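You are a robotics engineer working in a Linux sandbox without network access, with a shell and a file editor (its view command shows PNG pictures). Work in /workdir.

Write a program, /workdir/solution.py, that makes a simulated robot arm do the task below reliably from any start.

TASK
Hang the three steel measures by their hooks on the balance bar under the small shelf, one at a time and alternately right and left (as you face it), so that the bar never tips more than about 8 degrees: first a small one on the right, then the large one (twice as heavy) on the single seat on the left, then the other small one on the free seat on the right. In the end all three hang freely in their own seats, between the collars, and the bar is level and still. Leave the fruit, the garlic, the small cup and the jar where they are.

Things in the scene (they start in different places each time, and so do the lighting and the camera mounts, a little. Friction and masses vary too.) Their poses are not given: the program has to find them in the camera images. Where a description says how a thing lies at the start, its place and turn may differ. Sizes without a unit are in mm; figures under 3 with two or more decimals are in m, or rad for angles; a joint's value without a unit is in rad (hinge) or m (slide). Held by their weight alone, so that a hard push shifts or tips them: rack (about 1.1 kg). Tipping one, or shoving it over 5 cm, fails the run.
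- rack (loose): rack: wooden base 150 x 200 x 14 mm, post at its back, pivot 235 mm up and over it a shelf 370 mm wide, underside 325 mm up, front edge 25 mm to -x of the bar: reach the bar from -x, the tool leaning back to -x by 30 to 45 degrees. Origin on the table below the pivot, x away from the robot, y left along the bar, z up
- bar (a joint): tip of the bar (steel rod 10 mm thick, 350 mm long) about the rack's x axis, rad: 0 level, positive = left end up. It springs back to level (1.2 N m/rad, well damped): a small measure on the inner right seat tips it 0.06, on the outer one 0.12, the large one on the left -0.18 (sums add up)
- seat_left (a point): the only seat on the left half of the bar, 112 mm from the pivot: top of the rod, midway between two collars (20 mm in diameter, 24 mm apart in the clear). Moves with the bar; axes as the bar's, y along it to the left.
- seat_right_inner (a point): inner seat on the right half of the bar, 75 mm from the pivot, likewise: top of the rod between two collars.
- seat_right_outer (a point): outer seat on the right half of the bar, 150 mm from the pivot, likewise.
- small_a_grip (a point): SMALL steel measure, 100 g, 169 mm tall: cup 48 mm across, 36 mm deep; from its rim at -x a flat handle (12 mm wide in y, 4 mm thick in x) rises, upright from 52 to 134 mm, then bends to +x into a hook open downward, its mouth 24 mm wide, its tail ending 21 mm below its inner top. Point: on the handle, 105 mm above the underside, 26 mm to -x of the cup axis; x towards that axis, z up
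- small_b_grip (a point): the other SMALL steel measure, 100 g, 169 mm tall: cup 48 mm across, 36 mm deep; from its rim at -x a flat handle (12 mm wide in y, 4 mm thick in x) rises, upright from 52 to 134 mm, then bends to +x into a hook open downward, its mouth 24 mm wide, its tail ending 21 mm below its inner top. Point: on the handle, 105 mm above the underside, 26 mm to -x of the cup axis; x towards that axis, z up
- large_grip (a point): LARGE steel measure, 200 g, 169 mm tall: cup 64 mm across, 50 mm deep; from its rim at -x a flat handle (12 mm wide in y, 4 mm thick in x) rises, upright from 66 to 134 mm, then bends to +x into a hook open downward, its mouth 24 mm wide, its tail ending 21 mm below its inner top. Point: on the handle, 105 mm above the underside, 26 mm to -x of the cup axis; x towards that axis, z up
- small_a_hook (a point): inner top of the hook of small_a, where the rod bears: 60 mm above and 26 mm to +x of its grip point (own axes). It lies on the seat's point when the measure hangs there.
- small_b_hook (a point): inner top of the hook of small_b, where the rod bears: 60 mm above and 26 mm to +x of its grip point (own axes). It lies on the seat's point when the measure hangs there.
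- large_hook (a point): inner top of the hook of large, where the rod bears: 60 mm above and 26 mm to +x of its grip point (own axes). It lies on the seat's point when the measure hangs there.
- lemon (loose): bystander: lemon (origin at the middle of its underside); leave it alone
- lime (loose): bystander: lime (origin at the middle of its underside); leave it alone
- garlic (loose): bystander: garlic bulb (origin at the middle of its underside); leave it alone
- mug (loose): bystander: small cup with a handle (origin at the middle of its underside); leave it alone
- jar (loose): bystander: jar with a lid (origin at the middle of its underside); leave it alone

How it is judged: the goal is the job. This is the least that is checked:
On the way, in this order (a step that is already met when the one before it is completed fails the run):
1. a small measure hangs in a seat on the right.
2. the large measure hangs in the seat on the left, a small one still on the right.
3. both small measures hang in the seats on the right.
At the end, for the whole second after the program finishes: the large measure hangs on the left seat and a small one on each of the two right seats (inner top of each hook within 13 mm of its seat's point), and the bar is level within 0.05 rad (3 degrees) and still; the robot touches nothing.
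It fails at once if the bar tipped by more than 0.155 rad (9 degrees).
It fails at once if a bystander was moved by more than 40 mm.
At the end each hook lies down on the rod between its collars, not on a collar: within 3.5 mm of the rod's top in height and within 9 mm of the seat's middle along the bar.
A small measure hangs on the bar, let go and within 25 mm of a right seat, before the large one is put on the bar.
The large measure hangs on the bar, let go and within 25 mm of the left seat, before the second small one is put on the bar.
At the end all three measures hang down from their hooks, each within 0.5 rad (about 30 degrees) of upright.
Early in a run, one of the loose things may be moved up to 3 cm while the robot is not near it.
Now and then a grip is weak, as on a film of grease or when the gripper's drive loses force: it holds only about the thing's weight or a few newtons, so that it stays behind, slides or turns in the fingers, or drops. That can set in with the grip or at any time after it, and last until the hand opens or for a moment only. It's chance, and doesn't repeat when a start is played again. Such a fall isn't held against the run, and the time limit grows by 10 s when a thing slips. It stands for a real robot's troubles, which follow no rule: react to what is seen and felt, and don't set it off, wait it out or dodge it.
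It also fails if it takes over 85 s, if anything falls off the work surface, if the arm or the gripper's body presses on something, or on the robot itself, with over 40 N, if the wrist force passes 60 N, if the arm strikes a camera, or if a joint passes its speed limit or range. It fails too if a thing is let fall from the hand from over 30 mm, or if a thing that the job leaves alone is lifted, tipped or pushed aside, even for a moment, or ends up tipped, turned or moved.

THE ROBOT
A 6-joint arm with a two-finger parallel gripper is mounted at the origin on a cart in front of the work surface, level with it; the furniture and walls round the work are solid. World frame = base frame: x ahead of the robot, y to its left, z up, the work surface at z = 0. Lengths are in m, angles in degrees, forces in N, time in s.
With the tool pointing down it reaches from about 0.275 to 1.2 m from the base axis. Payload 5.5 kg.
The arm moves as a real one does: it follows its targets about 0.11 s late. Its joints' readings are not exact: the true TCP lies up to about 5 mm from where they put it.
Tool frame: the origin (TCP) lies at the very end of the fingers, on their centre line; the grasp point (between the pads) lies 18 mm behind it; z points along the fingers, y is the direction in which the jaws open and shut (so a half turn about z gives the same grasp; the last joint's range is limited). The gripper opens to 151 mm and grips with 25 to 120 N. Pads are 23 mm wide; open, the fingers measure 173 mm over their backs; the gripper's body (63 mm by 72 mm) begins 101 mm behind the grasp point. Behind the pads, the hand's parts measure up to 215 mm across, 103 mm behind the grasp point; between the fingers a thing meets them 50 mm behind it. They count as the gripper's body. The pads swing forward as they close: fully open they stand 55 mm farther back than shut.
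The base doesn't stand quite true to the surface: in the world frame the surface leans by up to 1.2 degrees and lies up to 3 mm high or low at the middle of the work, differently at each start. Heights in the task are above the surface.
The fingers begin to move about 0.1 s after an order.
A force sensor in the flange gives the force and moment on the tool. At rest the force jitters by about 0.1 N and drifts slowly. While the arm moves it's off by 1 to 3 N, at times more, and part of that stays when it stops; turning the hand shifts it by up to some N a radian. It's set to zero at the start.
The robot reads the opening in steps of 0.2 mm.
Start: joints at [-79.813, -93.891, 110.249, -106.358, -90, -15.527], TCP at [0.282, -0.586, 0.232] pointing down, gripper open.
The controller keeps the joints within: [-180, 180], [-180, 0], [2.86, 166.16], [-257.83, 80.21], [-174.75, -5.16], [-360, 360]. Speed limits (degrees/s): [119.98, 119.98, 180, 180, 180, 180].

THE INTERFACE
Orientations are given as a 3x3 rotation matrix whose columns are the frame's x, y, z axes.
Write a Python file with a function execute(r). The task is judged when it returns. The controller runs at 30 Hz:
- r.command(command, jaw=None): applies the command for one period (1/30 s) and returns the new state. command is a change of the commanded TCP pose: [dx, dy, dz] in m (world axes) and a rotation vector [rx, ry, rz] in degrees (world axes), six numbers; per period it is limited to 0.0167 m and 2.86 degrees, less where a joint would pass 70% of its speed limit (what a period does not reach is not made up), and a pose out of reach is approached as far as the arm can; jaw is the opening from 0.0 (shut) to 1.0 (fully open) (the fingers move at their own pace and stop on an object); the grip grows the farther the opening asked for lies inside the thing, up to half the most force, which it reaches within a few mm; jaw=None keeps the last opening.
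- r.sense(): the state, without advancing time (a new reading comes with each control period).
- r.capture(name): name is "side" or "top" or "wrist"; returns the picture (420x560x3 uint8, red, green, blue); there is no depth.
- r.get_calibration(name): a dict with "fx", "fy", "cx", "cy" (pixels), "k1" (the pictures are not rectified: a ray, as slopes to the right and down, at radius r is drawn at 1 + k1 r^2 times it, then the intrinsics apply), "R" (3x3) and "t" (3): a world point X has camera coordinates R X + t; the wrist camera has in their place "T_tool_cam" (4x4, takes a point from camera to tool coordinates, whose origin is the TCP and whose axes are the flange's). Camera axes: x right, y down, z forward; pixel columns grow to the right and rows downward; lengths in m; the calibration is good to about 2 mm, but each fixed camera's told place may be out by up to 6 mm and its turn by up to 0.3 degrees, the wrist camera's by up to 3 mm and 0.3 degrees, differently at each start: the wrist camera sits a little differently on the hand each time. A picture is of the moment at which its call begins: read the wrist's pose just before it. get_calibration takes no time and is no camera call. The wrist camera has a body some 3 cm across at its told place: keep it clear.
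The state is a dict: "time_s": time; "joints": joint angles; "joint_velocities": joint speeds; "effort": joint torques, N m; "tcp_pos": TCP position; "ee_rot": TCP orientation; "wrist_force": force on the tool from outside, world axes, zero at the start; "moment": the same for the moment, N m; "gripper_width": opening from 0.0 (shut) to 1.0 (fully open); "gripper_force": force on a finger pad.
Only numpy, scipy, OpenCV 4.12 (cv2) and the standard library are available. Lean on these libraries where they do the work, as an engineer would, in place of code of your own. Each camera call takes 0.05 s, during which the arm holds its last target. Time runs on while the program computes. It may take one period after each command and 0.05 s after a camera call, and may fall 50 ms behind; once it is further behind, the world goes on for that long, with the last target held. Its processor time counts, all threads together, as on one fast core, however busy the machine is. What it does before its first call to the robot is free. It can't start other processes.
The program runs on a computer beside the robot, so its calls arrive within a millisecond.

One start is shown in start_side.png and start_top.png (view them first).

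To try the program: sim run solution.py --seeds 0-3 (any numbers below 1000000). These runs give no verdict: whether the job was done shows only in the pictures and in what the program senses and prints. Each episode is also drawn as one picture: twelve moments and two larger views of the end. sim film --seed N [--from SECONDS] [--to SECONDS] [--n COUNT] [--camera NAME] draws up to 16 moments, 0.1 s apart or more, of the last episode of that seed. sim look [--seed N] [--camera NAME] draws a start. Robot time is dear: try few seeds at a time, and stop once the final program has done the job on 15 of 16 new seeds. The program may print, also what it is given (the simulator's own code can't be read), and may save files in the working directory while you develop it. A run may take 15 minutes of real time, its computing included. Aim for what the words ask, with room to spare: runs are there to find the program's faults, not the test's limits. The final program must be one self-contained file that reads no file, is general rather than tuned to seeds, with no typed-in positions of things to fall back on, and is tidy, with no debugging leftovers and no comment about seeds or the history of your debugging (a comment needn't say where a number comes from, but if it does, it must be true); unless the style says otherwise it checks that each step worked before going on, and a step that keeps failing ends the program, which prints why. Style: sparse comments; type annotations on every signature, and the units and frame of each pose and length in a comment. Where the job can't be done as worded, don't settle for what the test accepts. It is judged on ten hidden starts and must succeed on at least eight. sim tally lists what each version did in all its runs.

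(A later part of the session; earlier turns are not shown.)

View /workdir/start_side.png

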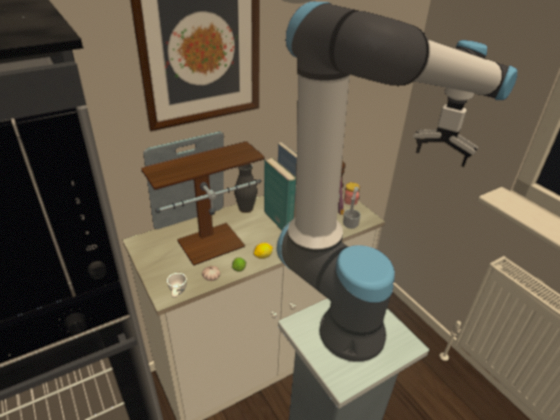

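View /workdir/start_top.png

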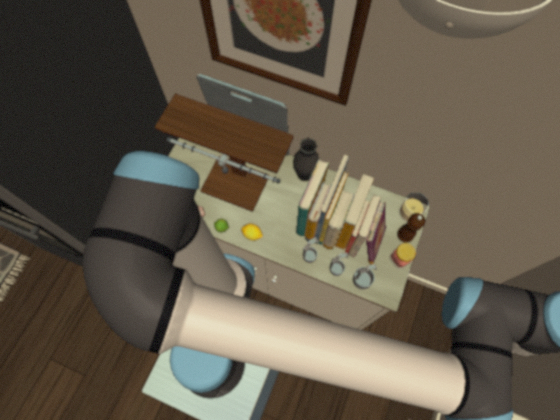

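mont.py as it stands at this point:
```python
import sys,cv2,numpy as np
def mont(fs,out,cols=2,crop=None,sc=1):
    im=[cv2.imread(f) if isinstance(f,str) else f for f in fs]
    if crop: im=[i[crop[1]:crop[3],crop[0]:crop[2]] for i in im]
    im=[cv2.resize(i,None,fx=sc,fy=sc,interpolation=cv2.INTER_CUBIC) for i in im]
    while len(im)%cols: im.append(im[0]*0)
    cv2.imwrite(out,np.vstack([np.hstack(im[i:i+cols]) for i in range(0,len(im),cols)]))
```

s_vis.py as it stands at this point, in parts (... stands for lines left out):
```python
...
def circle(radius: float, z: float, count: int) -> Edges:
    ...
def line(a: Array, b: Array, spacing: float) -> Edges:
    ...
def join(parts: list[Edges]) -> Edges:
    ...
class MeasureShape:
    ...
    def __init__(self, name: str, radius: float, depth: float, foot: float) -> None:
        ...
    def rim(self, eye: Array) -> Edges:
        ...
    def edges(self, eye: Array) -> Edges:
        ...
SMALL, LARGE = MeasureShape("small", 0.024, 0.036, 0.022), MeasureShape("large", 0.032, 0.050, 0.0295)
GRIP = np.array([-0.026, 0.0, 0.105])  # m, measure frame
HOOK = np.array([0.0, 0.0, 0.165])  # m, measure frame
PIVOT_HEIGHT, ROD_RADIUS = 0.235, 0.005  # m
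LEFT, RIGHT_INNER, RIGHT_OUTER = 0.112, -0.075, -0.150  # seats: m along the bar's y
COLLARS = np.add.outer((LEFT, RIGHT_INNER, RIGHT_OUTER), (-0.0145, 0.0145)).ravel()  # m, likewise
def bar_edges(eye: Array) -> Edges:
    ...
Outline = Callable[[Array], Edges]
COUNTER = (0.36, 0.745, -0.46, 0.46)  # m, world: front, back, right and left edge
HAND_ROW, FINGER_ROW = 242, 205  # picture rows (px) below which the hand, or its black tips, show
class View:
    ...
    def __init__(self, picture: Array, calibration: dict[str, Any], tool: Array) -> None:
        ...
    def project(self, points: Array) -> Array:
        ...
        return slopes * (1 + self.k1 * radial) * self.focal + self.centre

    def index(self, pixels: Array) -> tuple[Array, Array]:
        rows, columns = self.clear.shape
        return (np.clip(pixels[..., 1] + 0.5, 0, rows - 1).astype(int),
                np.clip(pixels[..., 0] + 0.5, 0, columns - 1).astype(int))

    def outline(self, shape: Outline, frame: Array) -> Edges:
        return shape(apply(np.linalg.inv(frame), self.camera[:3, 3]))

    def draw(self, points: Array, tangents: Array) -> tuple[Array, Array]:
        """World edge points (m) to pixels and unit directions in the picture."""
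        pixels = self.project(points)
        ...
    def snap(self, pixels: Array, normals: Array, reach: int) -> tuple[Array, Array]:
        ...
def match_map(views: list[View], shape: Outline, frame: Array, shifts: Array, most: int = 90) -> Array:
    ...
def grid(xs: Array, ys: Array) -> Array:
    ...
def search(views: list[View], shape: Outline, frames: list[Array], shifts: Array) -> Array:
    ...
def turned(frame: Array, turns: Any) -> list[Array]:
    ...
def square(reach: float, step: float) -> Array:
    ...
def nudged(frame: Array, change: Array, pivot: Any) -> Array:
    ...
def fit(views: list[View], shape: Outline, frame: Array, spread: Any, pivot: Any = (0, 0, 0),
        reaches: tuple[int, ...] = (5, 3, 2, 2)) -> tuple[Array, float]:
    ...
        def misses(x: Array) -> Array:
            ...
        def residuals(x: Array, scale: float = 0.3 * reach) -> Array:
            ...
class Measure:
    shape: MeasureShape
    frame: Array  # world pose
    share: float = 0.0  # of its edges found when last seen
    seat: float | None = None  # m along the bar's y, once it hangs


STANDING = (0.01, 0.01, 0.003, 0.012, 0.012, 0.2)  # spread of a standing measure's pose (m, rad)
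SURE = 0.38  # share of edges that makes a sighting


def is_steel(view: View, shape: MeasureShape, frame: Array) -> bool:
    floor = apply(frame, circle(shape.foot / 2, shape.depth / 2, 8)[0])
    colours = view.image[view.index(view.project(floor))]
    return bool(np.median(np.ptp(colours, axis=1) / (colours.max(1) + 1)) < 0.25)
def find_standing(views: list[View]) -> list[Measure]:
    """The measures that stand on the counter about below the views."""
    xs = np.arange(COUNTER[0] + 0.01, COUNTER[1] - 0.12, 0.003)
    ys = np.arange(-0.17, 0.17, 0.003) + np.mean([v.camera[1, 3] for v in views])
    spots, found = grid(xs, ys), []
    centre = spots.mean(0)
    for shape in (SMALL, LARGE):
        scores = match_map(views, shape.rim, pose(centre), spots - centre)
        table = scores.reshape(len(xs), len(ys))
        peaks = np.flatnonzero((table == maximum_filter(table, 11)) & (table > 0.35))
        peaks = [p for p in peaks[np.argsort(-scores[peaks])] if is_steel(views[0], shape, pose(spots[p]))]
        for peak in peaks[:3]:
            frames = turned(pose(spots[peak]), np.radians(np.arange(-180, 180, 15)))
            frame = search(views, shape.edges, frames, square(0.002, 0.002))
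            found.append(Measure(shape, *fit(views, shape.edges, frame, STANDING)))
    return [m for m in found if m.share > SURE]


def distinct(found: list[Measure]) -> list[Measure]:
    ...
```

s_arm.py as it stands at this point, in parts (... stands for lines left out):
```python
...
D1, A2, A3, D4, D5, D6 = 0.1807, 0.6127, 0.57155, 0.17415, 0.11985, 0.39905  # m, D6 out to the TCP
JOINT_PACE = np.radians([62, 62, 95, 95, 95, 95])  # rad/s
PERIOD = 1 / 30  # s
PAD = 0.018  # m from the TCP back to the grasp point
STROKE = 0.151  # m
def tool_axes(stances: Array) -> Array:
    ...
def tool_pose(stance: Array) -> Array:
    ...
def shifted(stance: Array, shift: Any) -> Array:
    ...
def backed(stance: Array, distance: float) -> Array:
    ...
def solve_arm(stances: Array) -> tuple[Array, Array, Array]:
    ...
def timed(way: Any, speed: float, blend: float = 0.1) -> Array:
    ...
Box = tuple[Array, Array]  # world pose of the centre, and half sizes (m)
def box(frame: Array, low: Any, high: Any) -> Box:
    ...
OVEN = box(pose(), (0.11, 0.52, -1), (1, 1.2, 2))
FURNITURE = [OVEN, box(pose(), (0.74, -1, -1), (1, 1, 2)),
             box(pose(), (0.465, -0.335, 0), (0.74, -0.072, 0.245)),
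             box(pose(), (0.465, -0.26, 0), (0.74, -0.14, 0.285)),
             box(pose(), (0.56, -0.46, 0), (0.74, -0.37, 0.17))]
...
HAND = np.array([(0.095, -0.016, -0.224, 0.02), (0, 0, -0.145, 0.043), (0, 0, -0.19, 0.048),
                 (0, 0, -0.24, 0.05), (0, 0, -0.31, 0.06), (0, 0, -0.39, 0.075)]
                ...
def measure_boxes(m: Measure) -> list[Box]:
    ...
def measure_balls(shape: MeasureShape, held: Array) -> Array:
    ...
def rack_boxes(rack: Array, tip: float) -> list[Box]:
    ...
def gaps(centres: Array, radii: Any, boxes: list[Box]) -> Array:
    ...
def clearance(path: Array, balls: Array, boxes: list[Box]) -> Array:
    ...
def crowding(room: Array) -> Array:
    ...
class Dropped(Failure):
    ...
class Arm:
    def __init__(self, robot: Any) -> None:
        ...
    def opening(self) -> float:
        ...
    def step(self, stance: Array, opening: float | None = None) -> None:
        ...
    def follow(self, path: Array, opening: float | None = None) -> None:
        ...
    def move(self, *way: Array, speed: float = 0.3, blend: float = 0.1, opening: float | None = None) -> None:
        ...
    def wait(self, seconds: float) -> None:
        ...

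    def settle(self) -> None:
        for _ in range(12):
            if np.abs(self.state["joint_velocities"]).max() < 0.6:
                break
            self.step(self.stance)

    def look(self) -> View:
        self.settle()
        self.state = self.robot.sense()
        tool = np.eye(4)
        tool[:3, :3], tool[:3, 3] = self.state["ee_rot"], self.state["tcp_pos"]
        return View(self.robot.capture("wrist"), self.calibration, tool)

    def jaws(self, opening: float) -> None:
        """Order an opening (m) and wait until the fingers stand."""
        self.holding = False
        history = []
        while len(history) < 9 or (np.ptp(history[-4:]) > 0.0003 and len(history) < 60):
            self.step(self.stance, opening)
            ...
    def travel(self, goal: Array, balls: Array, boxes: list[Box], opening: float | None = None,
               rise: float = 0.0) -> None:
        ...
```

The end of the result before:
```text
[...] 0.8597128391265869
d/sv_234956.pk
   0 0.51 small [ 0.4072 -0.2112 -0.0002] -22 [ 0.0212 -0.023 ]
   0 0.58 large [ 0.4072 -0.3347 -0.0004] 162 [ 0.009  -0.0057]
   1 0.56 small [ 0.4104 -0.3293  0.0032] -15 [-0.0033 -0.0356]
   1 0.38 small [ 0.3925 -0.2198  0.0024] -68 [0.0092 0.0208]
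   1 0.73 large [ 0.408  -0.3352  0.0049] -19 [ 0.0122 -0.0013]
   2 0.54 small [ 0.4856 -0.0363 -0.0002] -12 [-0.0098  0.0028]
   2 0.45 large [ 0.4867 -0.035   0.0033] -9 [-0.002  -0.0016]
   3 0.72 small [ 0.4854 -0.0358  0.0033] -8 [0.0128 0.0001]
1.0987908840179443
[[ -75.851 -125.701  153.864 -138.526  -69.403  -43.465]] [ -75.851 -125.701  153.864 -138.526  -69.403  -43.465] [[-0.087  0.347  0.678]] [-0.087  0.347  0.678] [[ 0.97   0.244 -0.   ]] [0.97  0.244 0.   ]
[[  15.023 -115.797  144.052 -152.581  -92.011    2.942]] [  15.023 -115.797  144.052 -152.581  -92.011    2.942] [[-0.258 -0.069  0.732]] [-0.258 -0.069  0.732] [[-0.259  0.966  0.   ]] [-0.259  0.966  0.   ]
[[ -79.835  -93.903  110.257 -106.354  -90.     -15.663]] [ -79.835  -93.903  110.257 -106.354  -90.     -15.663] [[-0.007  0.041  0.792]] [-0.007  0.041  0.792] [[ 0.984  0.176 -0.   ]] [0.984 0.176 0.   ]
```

```bash
cd /workdir; sed -i 's/^SURE = 0.38/SURE = 0.5/' s_vis.py
python3 - <<'E'
s=open('s_vis.py').read()
a='''            frames = turned(pose(spots[peak]), np.radians(np.arange(-180, 180, 15)))
            frame = search(views, shape.edges, frames, square(0.002, 0.002))
            found.append(Measure(shape, *fit(views, shape.edges, frame, STANDING)))
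'''
b='''            for facing in (-30, 150):
                frames = turned(pose(spots[peak]), np.radians(facing + np.arange(-90, 90, 15)))
                frame = search(views, shape.edges, frames, square(0.002, 0.002))
                found.append(Measure(shape, *fit(views, shape.edges, frame, STANDING)))
                if found[-1].share > 0.68:
                    break
'''
assert a in s;open('s_vis.py','w').write(s.replace(a,b))
E
cat > s_job.py <<'E'
# ---------------------------------------------------------------- the job

OPEN = 0.036  # m between the pads on the way to and from a handle
STAND_OFF = 0.11  # m back along the fingers, from where a measure is looked at
OVER_ROD = 0.029  # m from the seat up to the hook's inner top while its tail passes over the rod
HANG_LEANS = np.radians([32, 43])
IN_HAND = (0.003, 0.003, 0.003, 0.015, 0.03, 0.04)  # spread of a held measure's pose (m, rad)
# Shape, seat (m along the bar) and the bar's tip (rad) once it hangs there.
ORDER = ((SMALL, RIGHT_OUTER, 0.12), (LARGE, LEFT, -0.06), (SMALL, RIGHT_INNER, 0.0))


def lean_of(held: Array) -> float:
    """The tool's lean (rad) at which a measure with pose held (tool frame) is upright."""
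    return float(np.arctan2(held[0, 2], -held[2, 2]))


def placing(point: Array, target: Array, yaw: float, lean: float) -> Array:
    """The stance that brings point (m, tool frame) to target (m, world)."""
    stance = np.r_[target, yaw, lean]
    return shifted(stance, -tool_axes(stance) @ point)


class Job:
    def __init__(self, robot: Any) -> None:
        self.arm = Arm(robot)
        self.measures: list[Measure] = []
        self.rack = pose()  # world pose of the pivot, bar level
        self.tip = 0.0  # rad
        self.held = pose()  # pose of the held measure, tool frame

    def say(self, text: str) -> None:
        print(f"{self.arm.state['time_s']:5.1f} s  {text}")

    def obstacles(self, besides: Measure | None = None) -> list[Box]:
        boxes = FURNITURE + rack_boxes(self.rack, self.tip)
        return boxes + [b for m in self.measures if m is not besides for b in measure_boxes(m)]

    def seat_point(self, seat: float, tip: float) -> Array:
        """m, world."""
        return apply(self.rack @ pose(roll=tip), (0, seat, ROD_RADIUS))

    def survey(self) -> None:
        """Sweep the camera along the counter and find the rack and the three measures."""
        sweep = [np.array([0.37, y, 0.30, -0.2, 0.18]) for y in (-0.43, -0.32, -0.21, -0.10, 0.02)]
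        for _ in range(2):
            views = []
            for stance in sweep + [np.array([0.42, 0.2, 0.33, 0.0, 0.6])]:
                self.arm.move(stance, speed=0.4, blend=0.07, opening=STROKE)
                views.append(self.arm.look())
            frames = turned(pose((0.57, 0.22, PIVOT_HEIGHT)), np.arange(-0.33, 0.34, 0.03))
            spots = grid(np.arange(-0.1, 0.1, 0.004), np.arange(-0.14, 0.14, 0.004))
            self.rack, share = fit(views[-1:], bar_edges, search(views[-1:], bar_edges, frames, spots),
                                   (0.01, 0.01, 0.005, 0.015, 0.001, 0.05), reaches=(8, 4, 2, 2))
            found = distinct([m for pair in zip(views, views[1:]) for m in find_standing(list(pair))])
            self.measures = [m for m in found if m.shape is SMALL][:2] + [m for m in found if m.shape is LARGE][:1]
            if share > SURE and len(self.measures) == 3:
                return
        raise Failure(f"found {len(self.measures)} measures, and {share:.0%} of the bar's outline")

    def sight(self, m: Measure, views: list[View]) -> bool:
        """Update a standing measure's pose, which may be some 3 cm out."""
        frame, share = fit(views, m.shape.edges, m.frame, STANDING, reaches=(8, 4, 2, 2))
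        if share < 0.65:
            guess = search(views, m.shape.edges, turned(m.frame, np.arange(-0.4, 0.41, 0.2)), square(0.039, 0.003))
            frame, share = max((frame, share), fit(views, m.shape.edges, guess, STANDING), key=lambda f: f[1])
        if share > SURE:
            m.frame, m.share = frame, share
        return share > SURE

    def sight_bar(self, view: View, tip: float, doubt: float) -> None:
        """Update the rack's pose and the bar's tip, expected to be tip within doubt (rad)."""
        spread = (0.004, 0.004, 0.003, doubt, 0.001, 0.02)
        guess = self.rack @ pose(roll=tip)
        bar, share = fit([view], bar_edges, guess, spread, reaches=(10, 5, 3, 2, 2))
        if share < SURE:
            guess = search([view], bar_edges, turned(guess, np.arange(-0.15, 0.16, 0.025)), square(0.04, 0.002))
            bar, share = max((bar, share), fit([view], bar_edges, guess, spread), key=lambda f: f[1])
        if share < 0.35:
            raise Failure("the bar is not to be seen")
        self.tip = float(np.arcsin(bar[2, 1]) - np.arcsin(self.rack[2, 1]))
        self.rack = bar @ pose(roll=-self.tip)

    def sight_held(self, m: Measure, view: View) -> float:
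        """Update the measure's pose in the hand; returns how far (m) its hook or cup has shifted."""
        before = view.tool @ self.held
        frame, share = fit([view], m.shape.edges, before, IN_HAND, GRIP)
        if share < 0.62:
            frames = [nudged(before, np.array([0, 0, -slide, 0, turn, 0]), GRIP)
                      for slide in np.arange(-0.006, 0.05, 0.006) for turn in np.arange(-0.2, 0.5, 0.05)]
            shifts = np.outer(np.arange(-0.009, 0.01, 0.0015), before[:3, 0])
            again = fit([view], m.shape.edges, search([view], m.shape.edges, frames, shifts), IN_HAND, GRIP)
            frame, share = max((frame, share), again, key=lambda f: f[1])
        if share < 0.4:
            raise Failure("the held measure is not to be seen")
        self.held, m.share = np.linalg.inv(view.tool) @ frame, share
        ends = [HOOK, (0, 0, 0)]
        return float(np.linalg.norm(apply(frame, ends) - apply(before, ends), axis=1).max())

    def grasp_for(self, m: Measure) -> Array:
        """The stance on the handle, at the lean that leaves most room."""
        options = [placing(np.array([0, 0, -PAD]), apply(m.frame, GRIP), heading(m.frame), lean)
                   for lean in np.radians(np.arange(14, 45, 2))]
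        paths = [[g, backed(g, STAND_OFF / 2), backed(g, STAND_OFF), shifted(g, (0, 0, 0.03))] for g in options]
        room = clearance(np.vstack(paths), HAND, self.obstacles(m)).reshape(len(options), -1)
        best = np.argmin(crowding(room).max(1) + [((g[4] - 0.6) / 0.2) ** 2 for g in options])
        if room[best].min() < -0.008:
            raise Failure(f"there is no room to grasp the {m.shape.name} measure")
        return options[best]

    def pick(self, m: Measure) -> None:
        arm = self.arm
        arm.travel(backed(self.grasp_for(m), STAND_OFF), HAND, self.obstacles(), OPEN)
        for _ in range(3):
            view = arm.look()
            if not self.sight(m, [view]):
                raise Failure(f"the {m.shape.name} measure is not where it was")
            grasp = self.grasp_for(m)
            if np.linalg.norm((backed(grasp, STAND_OFF) - arm.stance) * (1, 1, 1, 0.05, 0.05)) < 0.012:
                break
            arm.move(backed(grasp, STAND_OFF))
        for other in self.measures:
            if other is not m and other.seat is None and np.linalg.norm((other.frame - m.frame)[:3, 3]) < 0.16:
                self.sight(other, [view])
        arm.move(backed(grasp, 0.07), grasp, speed=0.18)
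        near = arm.look()
        if not self.sight(m, [view, near]):
            raise Failure("the handle is not between the fingers")
        self.held = np.linalg.inv(near.tool) @ m.frame
        arm.jaws(0.0)
        if not 0.008 < arm.opening() < 0.016:
            raise Failure(f"the fingers closed to {arm.opening() * 1000:.0f} mm, not on the handle")
        arm.holding = True
        self.sight_held(m, arm.look())

    def lift(self, m: Measure) -> bool:
        """Raise the measure a little; if it slips, stand it back and let go."""
        arm, grasp = self.arm, self.arm.stance
        arm.move(shifted(grasp, (0, 0, 0.015)), speed=0.1, blend=0.07)
        if self.sight_held(m, arm.look()) < 0.005:
            return True
        self.put_down(m, m.frame[:3, 3])
        return False

    def put_down(self, m: Measure, spot: Array) -> None:
        """Stand the held measure on spot (m, world) and draw back."""
        arm = self.arm
        arm.move(placing(self.held[:3, 3], spot, arm.stance[3], lean_of(self.held)), speed=0.08)
        m.frame = pose(spot, arm.stance[3])
        arm.jaws(OPEN)
        arm.move(backed(arm.stance, STAND_OFF), speed=0.2)

    def hook_to(self, seat: float, tip: float, back: float, up: float, lean: float | None = None) -> Array:
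        """The stance with the hook back and up (m) from a seat when the bar stands at tip (rad)."""
        target = self.seat_point(seat, tip) - back * self.rack[:3, 0] + (0, 0, up)
        return placing(apply(self.held, HOOK), target, heading(self.rack),
                       lean or float(np.clip(lean_of(self.held), *HANG_LEANS)))

    def hang(self, m: Measure, seat: float, tip: float) -> None:
        arm = self.arm
        fruit = box(pose(), (COUNTER[0], 0.02, 0), (COUNTER[1], COUNTER[3], 0.06))
        arm.travel(self.hook_to(seat, self.tip, 0.055, OVER_ROD), np.vstack([HAND, measure_balls(m.shape, self.held)]),
                   self.obstacles(m) + [fruit], rise=0.03)
        view = arm.look()
        self.sight_held(m, view)
        self.sight_bar(view, self.tip, 0.01)
        arm.move(self.hook_to(seat, self.tip, 0.03, OVER_ROD), self.hook_to(seat, self.tip, 0.0, OVER_ROD),
                 speed=0.12, blend=0.07)
        self.sight_held(m, arm.look())
        upright = float(np.clip(lean_of(self.held), 0.4, HANG_LEANS[1]))
        borne = tip + np.sign(seat) * 0.004 / abs(seat)
        arm.move(self.hook_to(seat, self.tip, 0.0, OVER_ROD - 0.004), self.hook_to(seat, self.tip, 0.0, 0.0),
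                 self.hook_to(seat, borne, 0.0, 0.0, upright), speed=0.06, blend=0.07)
        arm.look()
        arm.jaws(OPEN)
        arm.move(backed(shifted(arm.stance, -0.03 * self.rack[:3, 0]), 0.045), speed=0.18)
        self.check_hanging(m, seat, tip)

    def check_hanging(self, m: Measure, seat: float, tip: float) -> None:
        view = self.arm.look()
        self.sight_bar(view, tip, 0.02)
        point = self.seat_point(seat, self.tip)
        guess = pose(point, heading(self.rack)) @ pose(-HOOK)
        frames = [nudged(guess, np.array([0, 0, 0, 0, swing, 0]), HOOK) for swing in np.arange(-0.24, 0.25, 0.03)]
        shifts = np.outer(np.arange(-0.008, 0.009, 0.001), self.rack[:3, 1])
        m.frame, m.share = fit([view], m.shape.edges, search([view], m.shape.edges, frames, shifts),
                               (0.003, 0.004, 0.003, 0.08, 0.08, 0.08), HOOK)
        miss = (apply(m.frame, HOOK) - point) @ self.rack[:3, :3]
        self.say(f"{m.shape.name} measure let go {np.round(miss * 1000, 1)} mm from its seat, bar at {self.tip:+.3f} rad")
        if m.share < 0.35 or np.abs(miss).max() > 0.009 or abs(self.tip - tip) > 0.04:
            raise Failure(f"the {m.shape.name} measure does not hang in its seat")
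        m.seat = seat

    def run(self) -> None:
        self.survey()
        for shape, seat, tip in ORDER:
            m = max((m for m in self.measures if m.shape is shape and m.seat is None), key=lambda m: m.frame[1, 3])
            for _ in range(3):
                self.pick(m)
                if self.lift(m):
                    break
            self.hang(m, seat, tip)
        self.arm.wait(1.5)


def execute(r: Any) -> None:
    job = Job(r)
    try:
        job.run()
        job.say("done")
    except Failure as failure:
        job.say(f"stopped: {failure}")
E
cat > dev_tail.py <<'E'

import pickle
np.set_printoptions(precision=4,suppress=True,linewidth=200)
LOG=dict(views=[],fits=[],st=[]);J=[]
_V=View.__init__
def _vi(s,p,c,t):
    _V(s,p,c,t);s.n=len(LOG['views']);LOG['views'].append(dict(name='wrist',im=p,cal=c,T=t,t=J[0].arm.state['time_s']))
View.__init__=_vi
_fit=fit
def fit(views,shape,*a,**k):
    F,s=_fit(views,shape,*a,**k)
    LOG['fits'].append(([v.n for v in views],getattr(getattr(shape,'__self__',None),'name','bar'),F,s));return F,s
_st=Arm.step
def _step(s,*a,**k):
    _st(s,*a,**k);LOG['st'].append((s.state,s.stance,s.holding))
Arm.step=_step
def _wrap(n,post):
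    f=getattr(Job,n)
    def g(s,*a,**k):
        r=f(s,*a,**k);s.say(f'  [{n} v{len(LOG["views"])-1}] '+post(s,r,*a));return r
    setattr(Job,n,g)
_m=lambda m:f'{m.shape.name} {m.share:.2f} {m.frame[:3,3]} {np.degrees(heading(m.frame)):.0f}'
_wrap('survey',lambda s,r,*a:' | '.join(map(_m,s.measures))+f' rack {s.rack[:3,3]} {heading(s.rack):.3f}')
_wrap('sight',lambda s,r,m,*a:f'{r} '+_m(m))
_wrap('sight_held',lambda s,r,m,*a:f'{m.share:.2f} d={r*1e3:.1f} grip {(apply(s.held,GRIP)*1e3).round(1)} lean {np.degrees(lean_of(s.held)):.1f}/{np.degrees(s.arm.stance[4]):.0f} F {s.arm.state["gripper_force"]:.0f} w {s.arm.opening()*1e3:.1f}')
_wrap('sight_bar',lambda s,r,*a:f'{LOG["fits"][-1][3]:.2f} {s.rack[:3,3]} {heading(s.rack):.3f} tip {s.tip:.3f}')
_wrap('check_hanging',lambda s,r,m,*a:f'{m.share:.2f} up {m.frame[:3,2]@s.rack[:3,:3]}')
_ji=Job.__init__
def _jinit(s,r): _ji(s,r);J[:]=[s]
Job.__init__=_jinit
_ex=execute
def execute(r):
    for v in LOG.values(): v.clear()
    k=int(r.get_calibration('top')['t'][0]*-1e6);print('log',k)
    try: _ex(r)
    finally: pickle.dump(LOG,open(f'd/log_{k}.pk','wb'))
E
cat > build.sh <<'E'
cat s_head.py s_vis.py s_arm.py s_job.py > solution.py; cat solution.py dev_tail.py > dev.py
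E
sh build.sh; sim run dev.py --seeds 0
```

```text
seed 0: ran (43.88 s, 2.95 s of it while the program computed)
  peaks (forces smoothed over 0.04 s; joint_speed as a share of its limit): {'wrist_N': 5.05, 'joint_speed': 0.53}
  printed:
    log 207943
      6.0 s    [survey v5] small 0.82 [ 0.4179 -0.3014 -0.0002] -46 | small 0.81 [ 0.3906 -0.4198 -0.0007] -57 | large 0.77 [ 0.4852 -0.0181 -0.0006] -49 rack [0.5634 0.2054 0.2372] -0.135
     10.5 s    [sight v6] True small 0.87 [ 0.4183 -0.3    -0.0013] -47
     10.5 s    [sight v6] True small 0.74 [ 0.3918 -0.4204 -0.0035] -59
     11.7 s    [sight v7] True small 0.84 [ 0.4185 -0.2999 -0.0025] -46
     12.2 s    [sight_held v8] 0.82 d=1.2 grip [  0.    0.6 -17.8] lean 32.8/32 F 61 w 8.9
     12.9 s    [sight_held v9] 0.81 d=0.2 grip [  0.1   0.6 -17.9] lean 32.8/32 F 60 w 8.9
     15.3 s    [sight_held v10] 0.87 d=0.8 grip [  0.2   0.4 -18.6] lean 32.7/33 F 60 w 8.9
     15.3 s    [sight_bar v10] 0.70 [0.5612 0.2062 0.2388] -0.136 tip -0.001
     16.2 s    [sight_held v11] 0.63 d=18.5 grip [-12.6  -0.5 -12.6] lean 24.7/33 F 60 w 8.9
     19.2 s    [sight_bar v13] 0.80 [0.5609 0.2066 0.2389] -0.128 tip 0.127
     19.2 s  small measure let go [ 0.4 -4.7  0.8] mm from its seat, bar at +0.127 rad
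     19.2 s    [check_hanging v13] 0.48 up [-0.1178 -0.0235  0.9928]
     20.5 s    [sight v14] True large 0.91 [ 0.4886 -0.0166  0.0004] -50
     21.8 s    [sight v15] True large 0.71 [ 0.4878 -0.0154  0.0034] -50
     22.2 s    [sight_held v16] 0.83 d=1.9 grip [  0.2   0.3 -19.9] lean 38.7/38 F 60 w 8.6
     22.9 s    [sight_held v17] 0.83 d=0.3 grip [  0.1   0.3 -19.9] lean 38.8/38 F 60 w 8.6
     25.2 s    [sight_held v18] 0.89 d=1.3 grip [ -0.3   0.5 -18.8] lean 38.5/39 F 60 w 8.6
     25.2 s    [sight_bar v18] 0.78 [0.5615 0.2071 0.241 ] -0.133 tip 0.138
     26.2 s    [sight_held v19] 0.58 d=1.0 grip [ -0.6   0.4 -18. ] lean 38.2/39 F 60 w 8.6
     28.9 s    [sight_bar v21] 0.75 [0.5597 0.2082 0.2434] -0.133 tip -0.032
     28.9 s  large measure let go [ 1.9 -0.4 -1.1] mm from its seat, bar at -0.032 rad
     28.9 s    [check_hanging v21] 0.86 up [ 0.0111 -0.0034  0.9999]
     31.7 s    [sight v22] True small 0.89 [ 0.3921 -0.4191 -0.0055] -59
     32.9 s    [sight v23] True small 0.83 [ 0.392  -0.4187 -0.0063] -59
     33.4 s    [sight_held v24] 0.82 d=0.6 grip [ -0.    0.7 -17.3] lean 30.9/30 F 60 w 8.9
     34.1 s    [sight_held v25] 0.81 d=0.1 grip [ -0.1   0.7 -17.3] lean 31.0/30 F 60 w 8.9
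     37.0 s    [sight_held v26] 0.83 d=1.7 grip [  0.6   0.6 -18.8] lean 31.0/32 F 60 w 8.9
     37.0 s    [sight_bar v26] 0.75 [0.5597 0.2071 0.243 ] -0.121 tip -0.019
     38.0 s    [sight_held v27] 0.55 d=18.3 grip [-13.3  -0.2 -13.4] lean 24.9/32 F 60 w 8.9
     40.9 s    [sight_bar v29] 0.49 [0.5596 0.2068 0.2398] -0.116 tip 0.012
     40.9 s  small measure let go [ 0.4  0.4 -1.6] mm from its seat, bar at +0.012 rad
     40.9 s    [check_hanging v29] 0.63 up [-0.0423 -0.0198  0.9989]
     42.6 s  done
seed 0 drawn, picture: /workdir/pics/film_9_0.png
1 run
```

```bash
cd /workdir; cat > show.py <<'E'
import sys
exec(open('solution.py').read())
import pickle;from mont import *
np.set_printoptions(precision=4,suppress=True,linewidth=200)
def show(k,ids,out='d/m.png',cols=3,crop=(130,30,470,290),sc=2):
    L=pickle.load(open(f'd/log_{k}.pk','rb'));ims=[]
    for i in ids:
        x=L['views'][i];v=View(x['im'],x['cal'],x['T'])
        im=cv2.resize(x['im'][:,:,::-1],None,fx=sc,fy=sc,interpolation=cv2.INTER_CUBIC)
        for vs,n,F,s in L['fits']:
            if vs[-1]==i and s>.3:
                p,t=v.outline({'bar':bar_edges,'small':SMALL.edges,'large':LARGE.edges}[n],F)
                for q in v.project(apply(F,p)): cv2.circle(im,tuple(((q+.5)*sc-.5).round().astype(int).tolist()),1,(0,0,255) if s>.55 else (0,200,0),-1)
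        im=im[crop[1]*sc:crop[3]*sc,crop[0]*sc:crop[2]*sc].copy();cv2.putText(im,f"v{i} {x['t']:.1f}",(5,20),0,.7,(0,255,255),2);ims.append(im)
    mont(ims,out,cols)
if __name__=='__main__':
    a=sys.argv[2:]
    if a[0]=='f': show(sys.argv[1],map(int,a[1:]),cols=2,crop=(0,0,560,330))
    else: show(sys.argv[1],map(int,a))
E
python3 show.py 207943 6 8 10 11 12 13 19 21 29
```

View /workdir/d/m.png

View /workdir/pics/film_9_0.png

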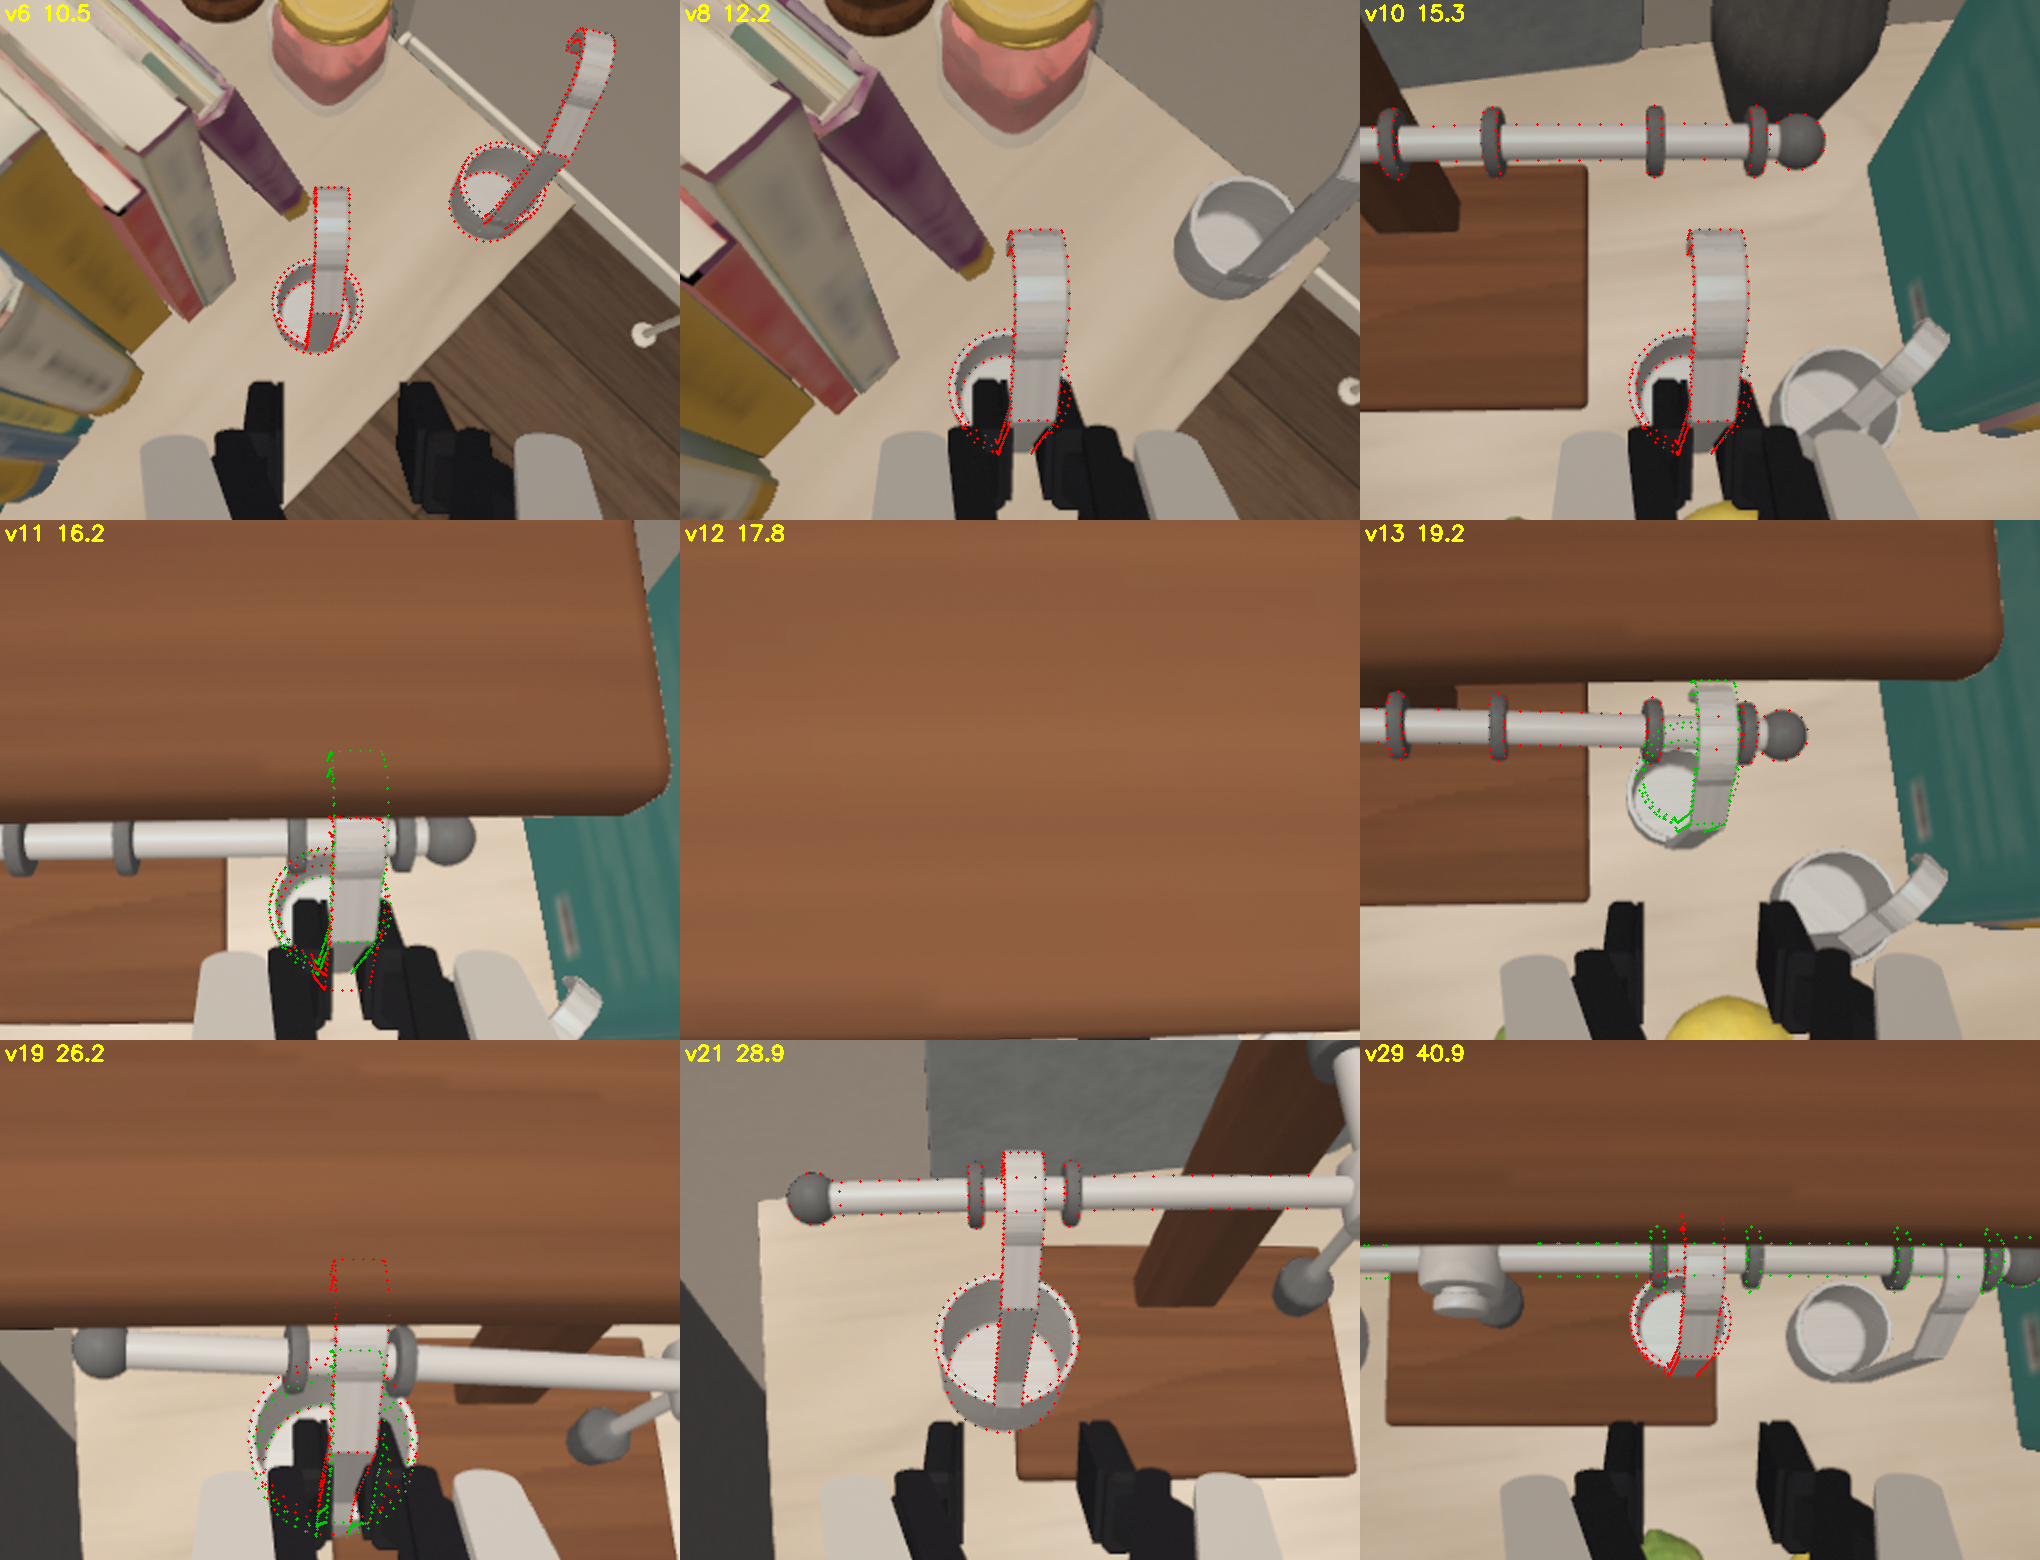

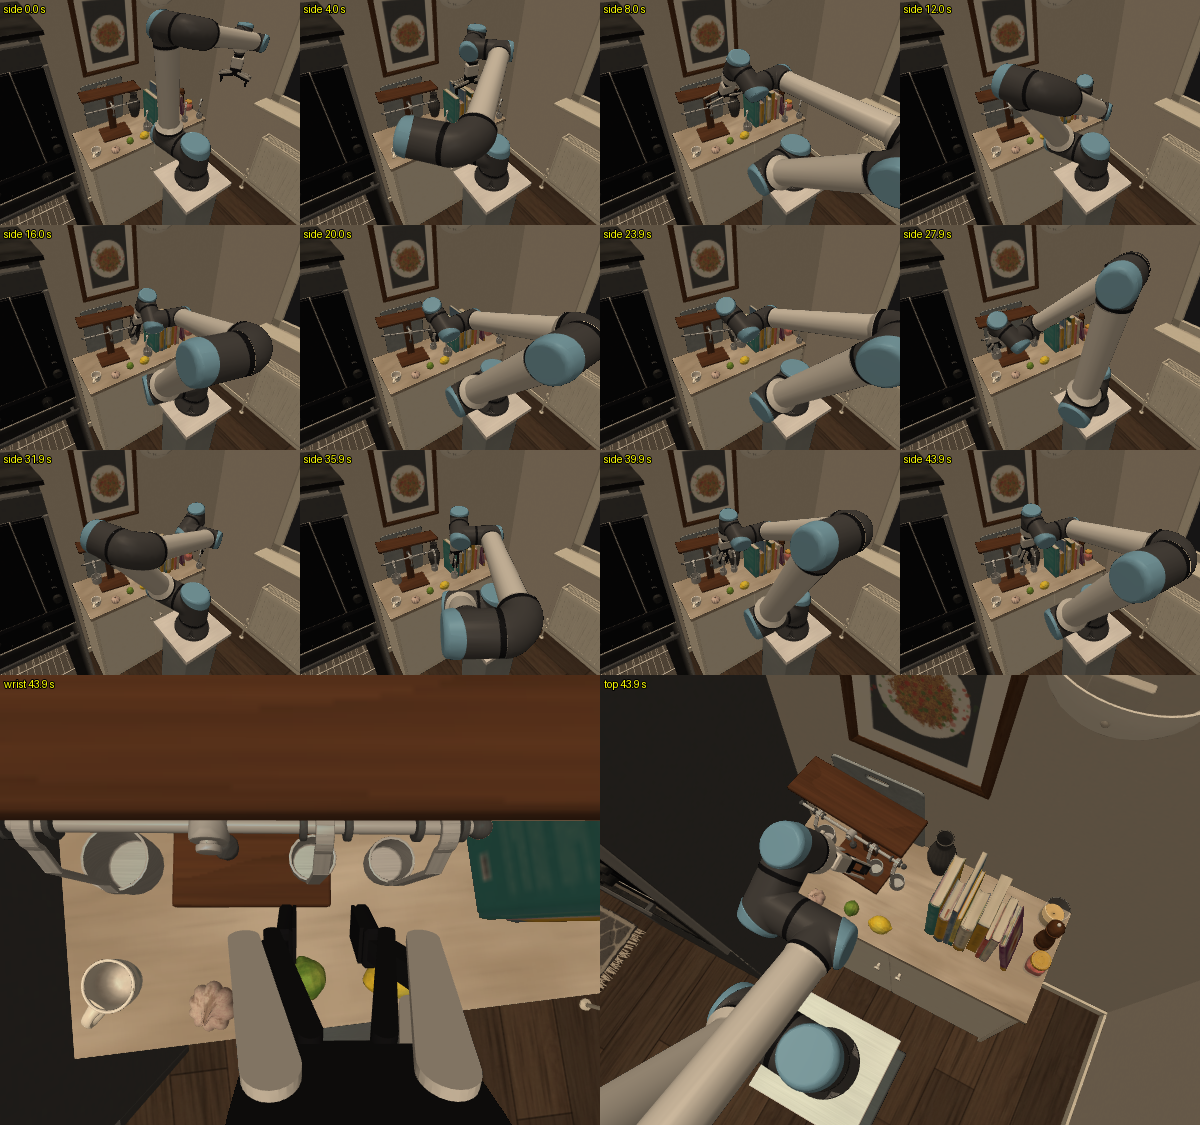

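```bash
cd /workdir; python3 - <<'E'
def rep(f,*pairs):
    s=open(f).read()
    for a,b in pairs:
        assert s.count(a)==1,(a,s.count(a)); s=s.replace(a,b)
    open(f,'w').write(s)
open('rep.py','w').write('''def rep(f,*pairs):
    s=open(f).read()
    for a,b in pairs:
        assert s.count(a)==1,(a,s.count(a)); s=s.replace(a,b)
    open(f,'w').write(s)
''')
rep('s_vis.py',('''    def outline(self''','''    def hide(self, points: Array) -> None:
        """Disregard the picture within the hull of points (m, world)."""
        points = points[apply(self.to_camera, points)[:, 2] > 0.02]
        if len(points) > 2:
            mask = np.zeros(self.clear.shape, np.uint8)
            cv2.fillConvexPoly(mask, cv2.convexHull(self.project(points).astype(np.int32)), 1)
            self.clear &= mask == 0
            self.flow[mask > 0] = 0

    def outline(self'''))
rep('s_job.py',
('''    def survey(self)''','''    def look(self) -> View:
        """A view without the part that the shelf covers."""
        view = self.arm.look()
        shelf = product(np.linspace(-0.027, 0.11, 5), np.linspace(-0.187, 0.187, 12), (0.09, 0.108))
        view.hide(apply(self.rack, list(shelf)))
        return view

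    def survey(self)'''),
('''        view = arm.look()
        self.sight_held(m, view)
        self.sight_bar(view, self.tip, 0.01)
''','''        view = arm.look()
        self.sight_held(m, view)
        self.sight_bar(view, self.tip, 0.01)
        tip += self.tip
'''),
('''        self.sight_held(m, arm.look())
        upright''','''        held = self.held
        if self.sight_held(m, self.look()) < 0.004:
            self.held = held
        upright'''),
('''        arm.look()
        arm.jaws(OPEN)
        arm.move(backed(shifted(arm.stance, -0.03 * self.rack[:3, 0]), 0.045), speed=0.18)
''','''        arm.settle()
        arm.jaws(OPEN)
        clear = backed(shifted(arm.stance, -0.025 * self.rack[:3, 0]), 0.015)
        arm.move(clear, np.r_[shifted(clear, (0, 0, 0.025) - 0.025 * self.rack[:3, 0])[:4], 0.62], speed=0.18)
'''),
('''        view = self.arm.look()
        self.sight_bar(view, tip''','''        view = self.look()
        self.sight_bar(view, tip'''),
('''np.array([0, 0, 0, 0, swing, 0]), HOOK) for swing in np.arange(-0.24, 0.25, 0.03)]''','''np.array([0, 0, 0, roll, swing, 0]), HOOK)
                  for roll in np.arange(-0.12, 0.13, 0.04) for swing in np.arange(-0.2, 0.21, 0.04)]'''),
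('(LARGE, LEFT, -0.06), (SMALL, RIGHT_INNER, 0.0)','(LARGE, LEFT, -0.18), (SMALL, RIGHT_INNER, 0.06)'),
("the bar's tip (rad) once it hangs there","the tip (rad) that it adds to the bar"))
E
sh build.sh; sim run dev.py --seeds 2-7 | grep -v 'sight v'
```

```text
seed 2: ran (28.45 s, 2.5 s of it while the program computed)
  peaks (forces smoothed over 0.04 s; joint_speed as a share of its limit): {'wrist_N': 4.81, 'joint_speed': 0.53}
  printed:
    log 200770
      6.0 s    [survey v5] small 0.76 [ 0.4122 -0.2597 -0.0034] -61 | small 0.72 [ 0.5354  0.0096 -0.0008] -26 | large 0.79 [ 0.4145 -0.3662 -0.0055] -47 rack [0.5539 0.2042 0.2374] 0.014
     11.0 s    [sight_held v8] 0.83 d=2.0 grip [ -0.5   0.5 -18.2] lean 36.4/36 F 60 w 8.6
     11.7 s    [sight_held v9] 0.85 d=0.6 grip [ -0.3   0.5 -18.7] lean 36.4/36 F 60 w 8.6
     13.7 s    [sight_held v10] 0.84 d=15.9 grip [  2.2  -0.3 -21.7] lean 45.1/36 F 65 w 7.3
     13.7 s    [sight_bar v10] 0.71 [0.5535 0.2047 0.2357] 0.013 tip 0.002
     14.9 s    [sight_held v11] 0.81 d=2.2 grip [  1.8  -0.1 -19.8] lean 45.2/43 F 65 w 7.3
     17.5 s    [sight_bar v12] 0.76 [0.5535 0.2049 0.2359] 0.010 tip 0.123
     17.5 s  small measure let go [ 1.2 -2.6 -1.8] mm from its seat, bar at +0.123 rad
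     17.5 s    [check_hanging v12] 0.76 up [-0.0164 -0.0468  0.9988]
     21.6 s    [sight_held v15] 0.92 d=0.6 grip [ -1.    0.1 -14.8] lean 24.5/24 F 61 w 9.1
     22.3 s    [sight_held v16] 0.88 d=0.6 grip [ -1.1  -0.  -14.5] lean 24.7/24 F 60 w 9.1
     26.0 s    [sight_held v17] 0.93 d=1.0 grip [ -1.    0.3 -15.4] lean 24.5/32 F 60 w 9.1
     26.0 s    [sight_bar v17] 0.66 [0.5528 0.2056 0.2389] 0.016 tip 0.126
     26.9 s  stopped: the held measure is not to be seen
seed 3: ran (16.69 s, 2.26 s of it while the program computed)
  peaks (forces smoothed over 0.04 s; joint_speed as a share of its limit): {'wrist_N': 4.63, 'joint_speed': 0.54}
  printed:
    log 217616
      6.0 s    [survey v5] small 0.75 [ 0.4    -0.3766 -0.0022] -60 | small 0.74 [ 0.4124 -0.1431 -0.0009] -31 | large 0.79 [ 0.4223 -0.2663 -0.0039] -40 rack [0.5201 0.2053 0.2389] 0.193
     11.6 s    [sight_held v8] 0.88 d=1.1 grip [  0.3  -0.3 -16.4] lean 27.5/28 F 60 w 9.1
     12.3 s    [sight_held v9] 0.89 d=0.3 grip [  0.3  -0.4 -16.6] lean 27.5/28 F 60 w 9.1
     14.2 s    [sight_held v10] 0.84 d=0.3 grip [  0.4  -0.4 -16.6] lean 27.7/32 F 60 w 9.1
     14.2 s    [sight_bar v10] 0.79 [0.5189 0.2043 0.2372] 0.193 tip -0.000
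     15.2 s  stopped: the held measure is not to be seen
seed 4: ran (28.69 s, 2.29 s of it while the program computed)
  peaks (forces smoothed over 0.04 s; joint_speed as a share of its limit): {'wrist_N': 6.48, 'joint_speed': 0.53}
  printed:
    log 202455
      5.9 s    [survey v5] small 0.71 [ 0.4208 -0.238   0.0011] -24 | small 0.71 [ 0.4216 -0.1442  0.0008] -45 | large 0.81 [ 0.4183 -0.359   0.0012] -40 rack [0.5434 0.2415 0.2346] -0.148
     11.9 s    [sight_held v9] 0.69 d=1.3 grip [  0.5   0.1 -20.1] lean 32.5/32 F 60 w 9.1
     12.5 s    [sight_held v10] 0.76 d=0.9 grip [  0.6   0.  -21. ] lean 32.5/32 F 60 w 9.1
     14.0 s    [sight_held v11] 0.75 d=1.1 grip [  0.8  -0.1 -22. ] lean 32.4/32 F 60 w 9.1
     14.0 s    [sight_bar v11] 0.73 [0.542  0.2417 0.2353] -0.148 tip -0.000
     15.0 s    [sight_held v12] 0.64 d=0.7 grip [  0.6  -0.2 -22.4] lean 32.2/32 F 60 w 9.1
     17.6 s    [sight_bar v13] 0.76 [0.5423 0.2419 0.2353] -0.150 tip 0.122
     17.6 s  small measure let go [ 0.5 -0.7 -2.3] mm from its seat, bar at +0.122 rad
     17.6 s    [check_hanging v13] 0.80 up [-0.0276 -0.0507  0.9983]
     21.7 s    [sight_held v16] 0.79 d=0.9 grip [  1.3   0.3 -18.6] lean 22.5/22 F 60 w 9.1
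     22.4 s    [sight_held v17] 0.84 d=0.7 grip [  1.3   0.  -19. ] lean 22.7/22 F 60 w 9.1
     26.3 s    [sight_held v18] 0.86 d=0.3 grip [  1.2  -0.1 -19.2] lean 22.6/32 F 60 w 9.1
     26.3 s    [sight_bar v18] 0.70 [0.5422 0.2434 0.2382] -0.146 tip 0.127
     27.2 s  stopped: the held measure is not to be seen
seed 5: ran (13.89 s, 1.82 s of it while the program computed)
  peaks (forces smoothed over 0.04 s; joint_speed as a share of its limit): {'wrist_N': 4.99, 'joint_speed': 0.52}
  printed:
    log 199155
      6.0 s    [survey v5] small 0.81 [ 0.4178 -0.347  -0.0041] -46 | small 0.81 [ 0.4146 -0.2422 -0.0037] -58 | large 0.78 [ 0.4138 -0.1459 -0.004 ] -45 rack [0.5644 0.197  0.2381] -0.044
     11.3 s    [sight_held v8] 0.90 d=1.6 grip [ -1.6   0.7 -15.5] lean 16.6/16 F 61 w 9.1
     12.0 s    [sight_held v9] 0.76 d=2.4 grip [ -3.3   0.8 -13.9] lean 16.5/16 F 3 w 11.9
     12.6 s  stopped: the measure slipped out of the fingers
seed 6: ran (29.57 s, 2.88 s of it while the program computed)
  peaks (forces smoothed over 0.04 s; joint_speed as a share of its limit): {'wrist_N': 4.75, 'joint_speed': 0.54}
  printed:
    log 234956
      5.9 s    [survey v5] small 0.81 [ 0.4071 -0.2114  0.0022] -27 | small 0.69 [ 0.4844 -0.0358  0.0023] -9 | large 0.82 [ 0.407  -0.335   0.0031] -18 rack [0.5711 0.3078 0.2352] -0.028
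     12.0 s    [sight_held v8] 0.81 d=1.3 grip [  0.5   0.9 -17.4] lean 34.9/34 F 61 w 8.6
     12.7 s    [sight_held v9] 0.79 d=1.6 grip [  1.1   0.9 -18.9] lean 35.0/34 F 60 w 8.6
     14.7 s    [sight_held v10] 0.84 d=0.5 grip [  0.9   0.9 -18.4] lean 35.0/35 F 60 w 8.6
     14.7 s    [sight_bar v10] 0.79 [0.5685 0.3087 0.2381] -0.029 tip -0.002
     15.7 s    [sight_held v11] 0.84 d=0.5 grip [  1.2   0.9 -18.9] lean 35.0/35 F 60 w 8.6
     18.2 s    [sight_bar v12] 0.77 [0.5683 0.309  0.2382] -0.029 tip 0.124
     18.2 s  small measure let go [ 1.5 -1.7 -2.8] mm from its seat, bar at +0.124 rad
     18.2 s    [check_hanging v12] 0.77 up [-0.0109 -0.0684  0.9976]
     22.4 s    [sight_held v15] 0.85 d=0.9 grip [ -0.2   0.4 -16.3] lean 20.9/20 F 60 w 9.1
     23.1 s    [sight_held v16] 0.92 d=0.7 grip [  0.1   0.4 -16.2] lean 21.3/20 F 60 w 9.1
     27.2 s    [sight_held v17] 0.88 d=0.3 grip [ -0.    0.6 -16.5] lean 21.3/32 F 60 w 9.1
     27.2 s    [sight_bar v17] 0.79 [0.5669 0.3097 0.2422] -0.023 tip 0.132
     28.1 s  stopped: the held measure is not to be seen
seed 7: ran (27.79 s, 2.59 s of it while the program computed)
  peaks (forces smoothed over 0.04 s; joint_speed as a share of its limit): {'wrist_N': 5.21, 'joint_speed': 0.53}
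  printed:
    log 202889
      6.0 s    [survey v5] small 0.78 [ 0.4099 -0.3817 -0.0023] -35 | small 0.70 [ 0.4586 -0.0147  0.0026] -11 | large 0.71 [ 0.4083 -0.2029 -0.0032] -29 rack [0.5363 0.2375 0.2362] -0.119
     11.8 s    [sight_held v8] 0.87 d=1.2 grip [ -0.5  -0.8 -15.7] lean 29.4/30 F 61 w 8.9
     12.5 s    [sight_held v9] 0.89 d=0.3 grip [ -0.5  -1.5 -15.6] lean 29.5/30 F 60 w 8.9
     14.1 s    [sight_held v10] 0.86 d=0.4 grip [ -0.5  -1.7 -15.9] lean 29.5/32 F 60 w 8.9
     14.1 s    [sight_bar v10] 0.65 [0.5342 0.2391 0.2391] -0.119 tip -0.000
     15.1 s    [sight_held v11] 0.82 d=0.9 grip [ -0.8  -1.7 -16. ] lean 29.8/32 F 60 w 8.9
     17.6 s    [sight_bar v12] 0.78 [0.5341 0.2394 0.2399] -0.117 tip 0.121
     17.6 s  small measure let go [ 0.8 -0.4 -2.3] mm from its seat, bar at +0.121 rad
     17.6 s    [check_hanging v12] 0.67 up [-0.0543 -0.0899  0.9945]
     21.7 s    [sight_held v16] 0.86 d=1.5 grip [ -0.3  -1.  -15.6] lean 27.9/28 F 60 w 9.1
     22.3 s    [sight_held v17] 0.88 d=1.4 grip [ -1.2  -1.5 -15.5] lean 27.3/28 F 60 w 9.1
     25.4 s    [sight_held v18] 0.92 d=0.8 grip [ -0.6  -1.4 -15.8] lean 27.6/32 F 60 w 9.1
     25.4 s    [sight_bar v18] 0.75 [0.5339 0.24   0.243 ] -0.112 tip 0.126
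     26.3 s  stopped: the held measure is not to be seen
seed 2 drawn, picture: /workdir/pics/film_15_2.png
seed 3 drawn, picture: /workdir/pics/film_15_3.png
seed 4 drawn, picture: /workdir/pics/film_15_4.png
seed 5 drawn, picture: /workdir/pics/film_15_5.png
seed 6 drawn, picture: /workdir/pics/film_15_6.png
seed 7 drawn, picture: /workdir/pics/film_15_7.png
6 run
```

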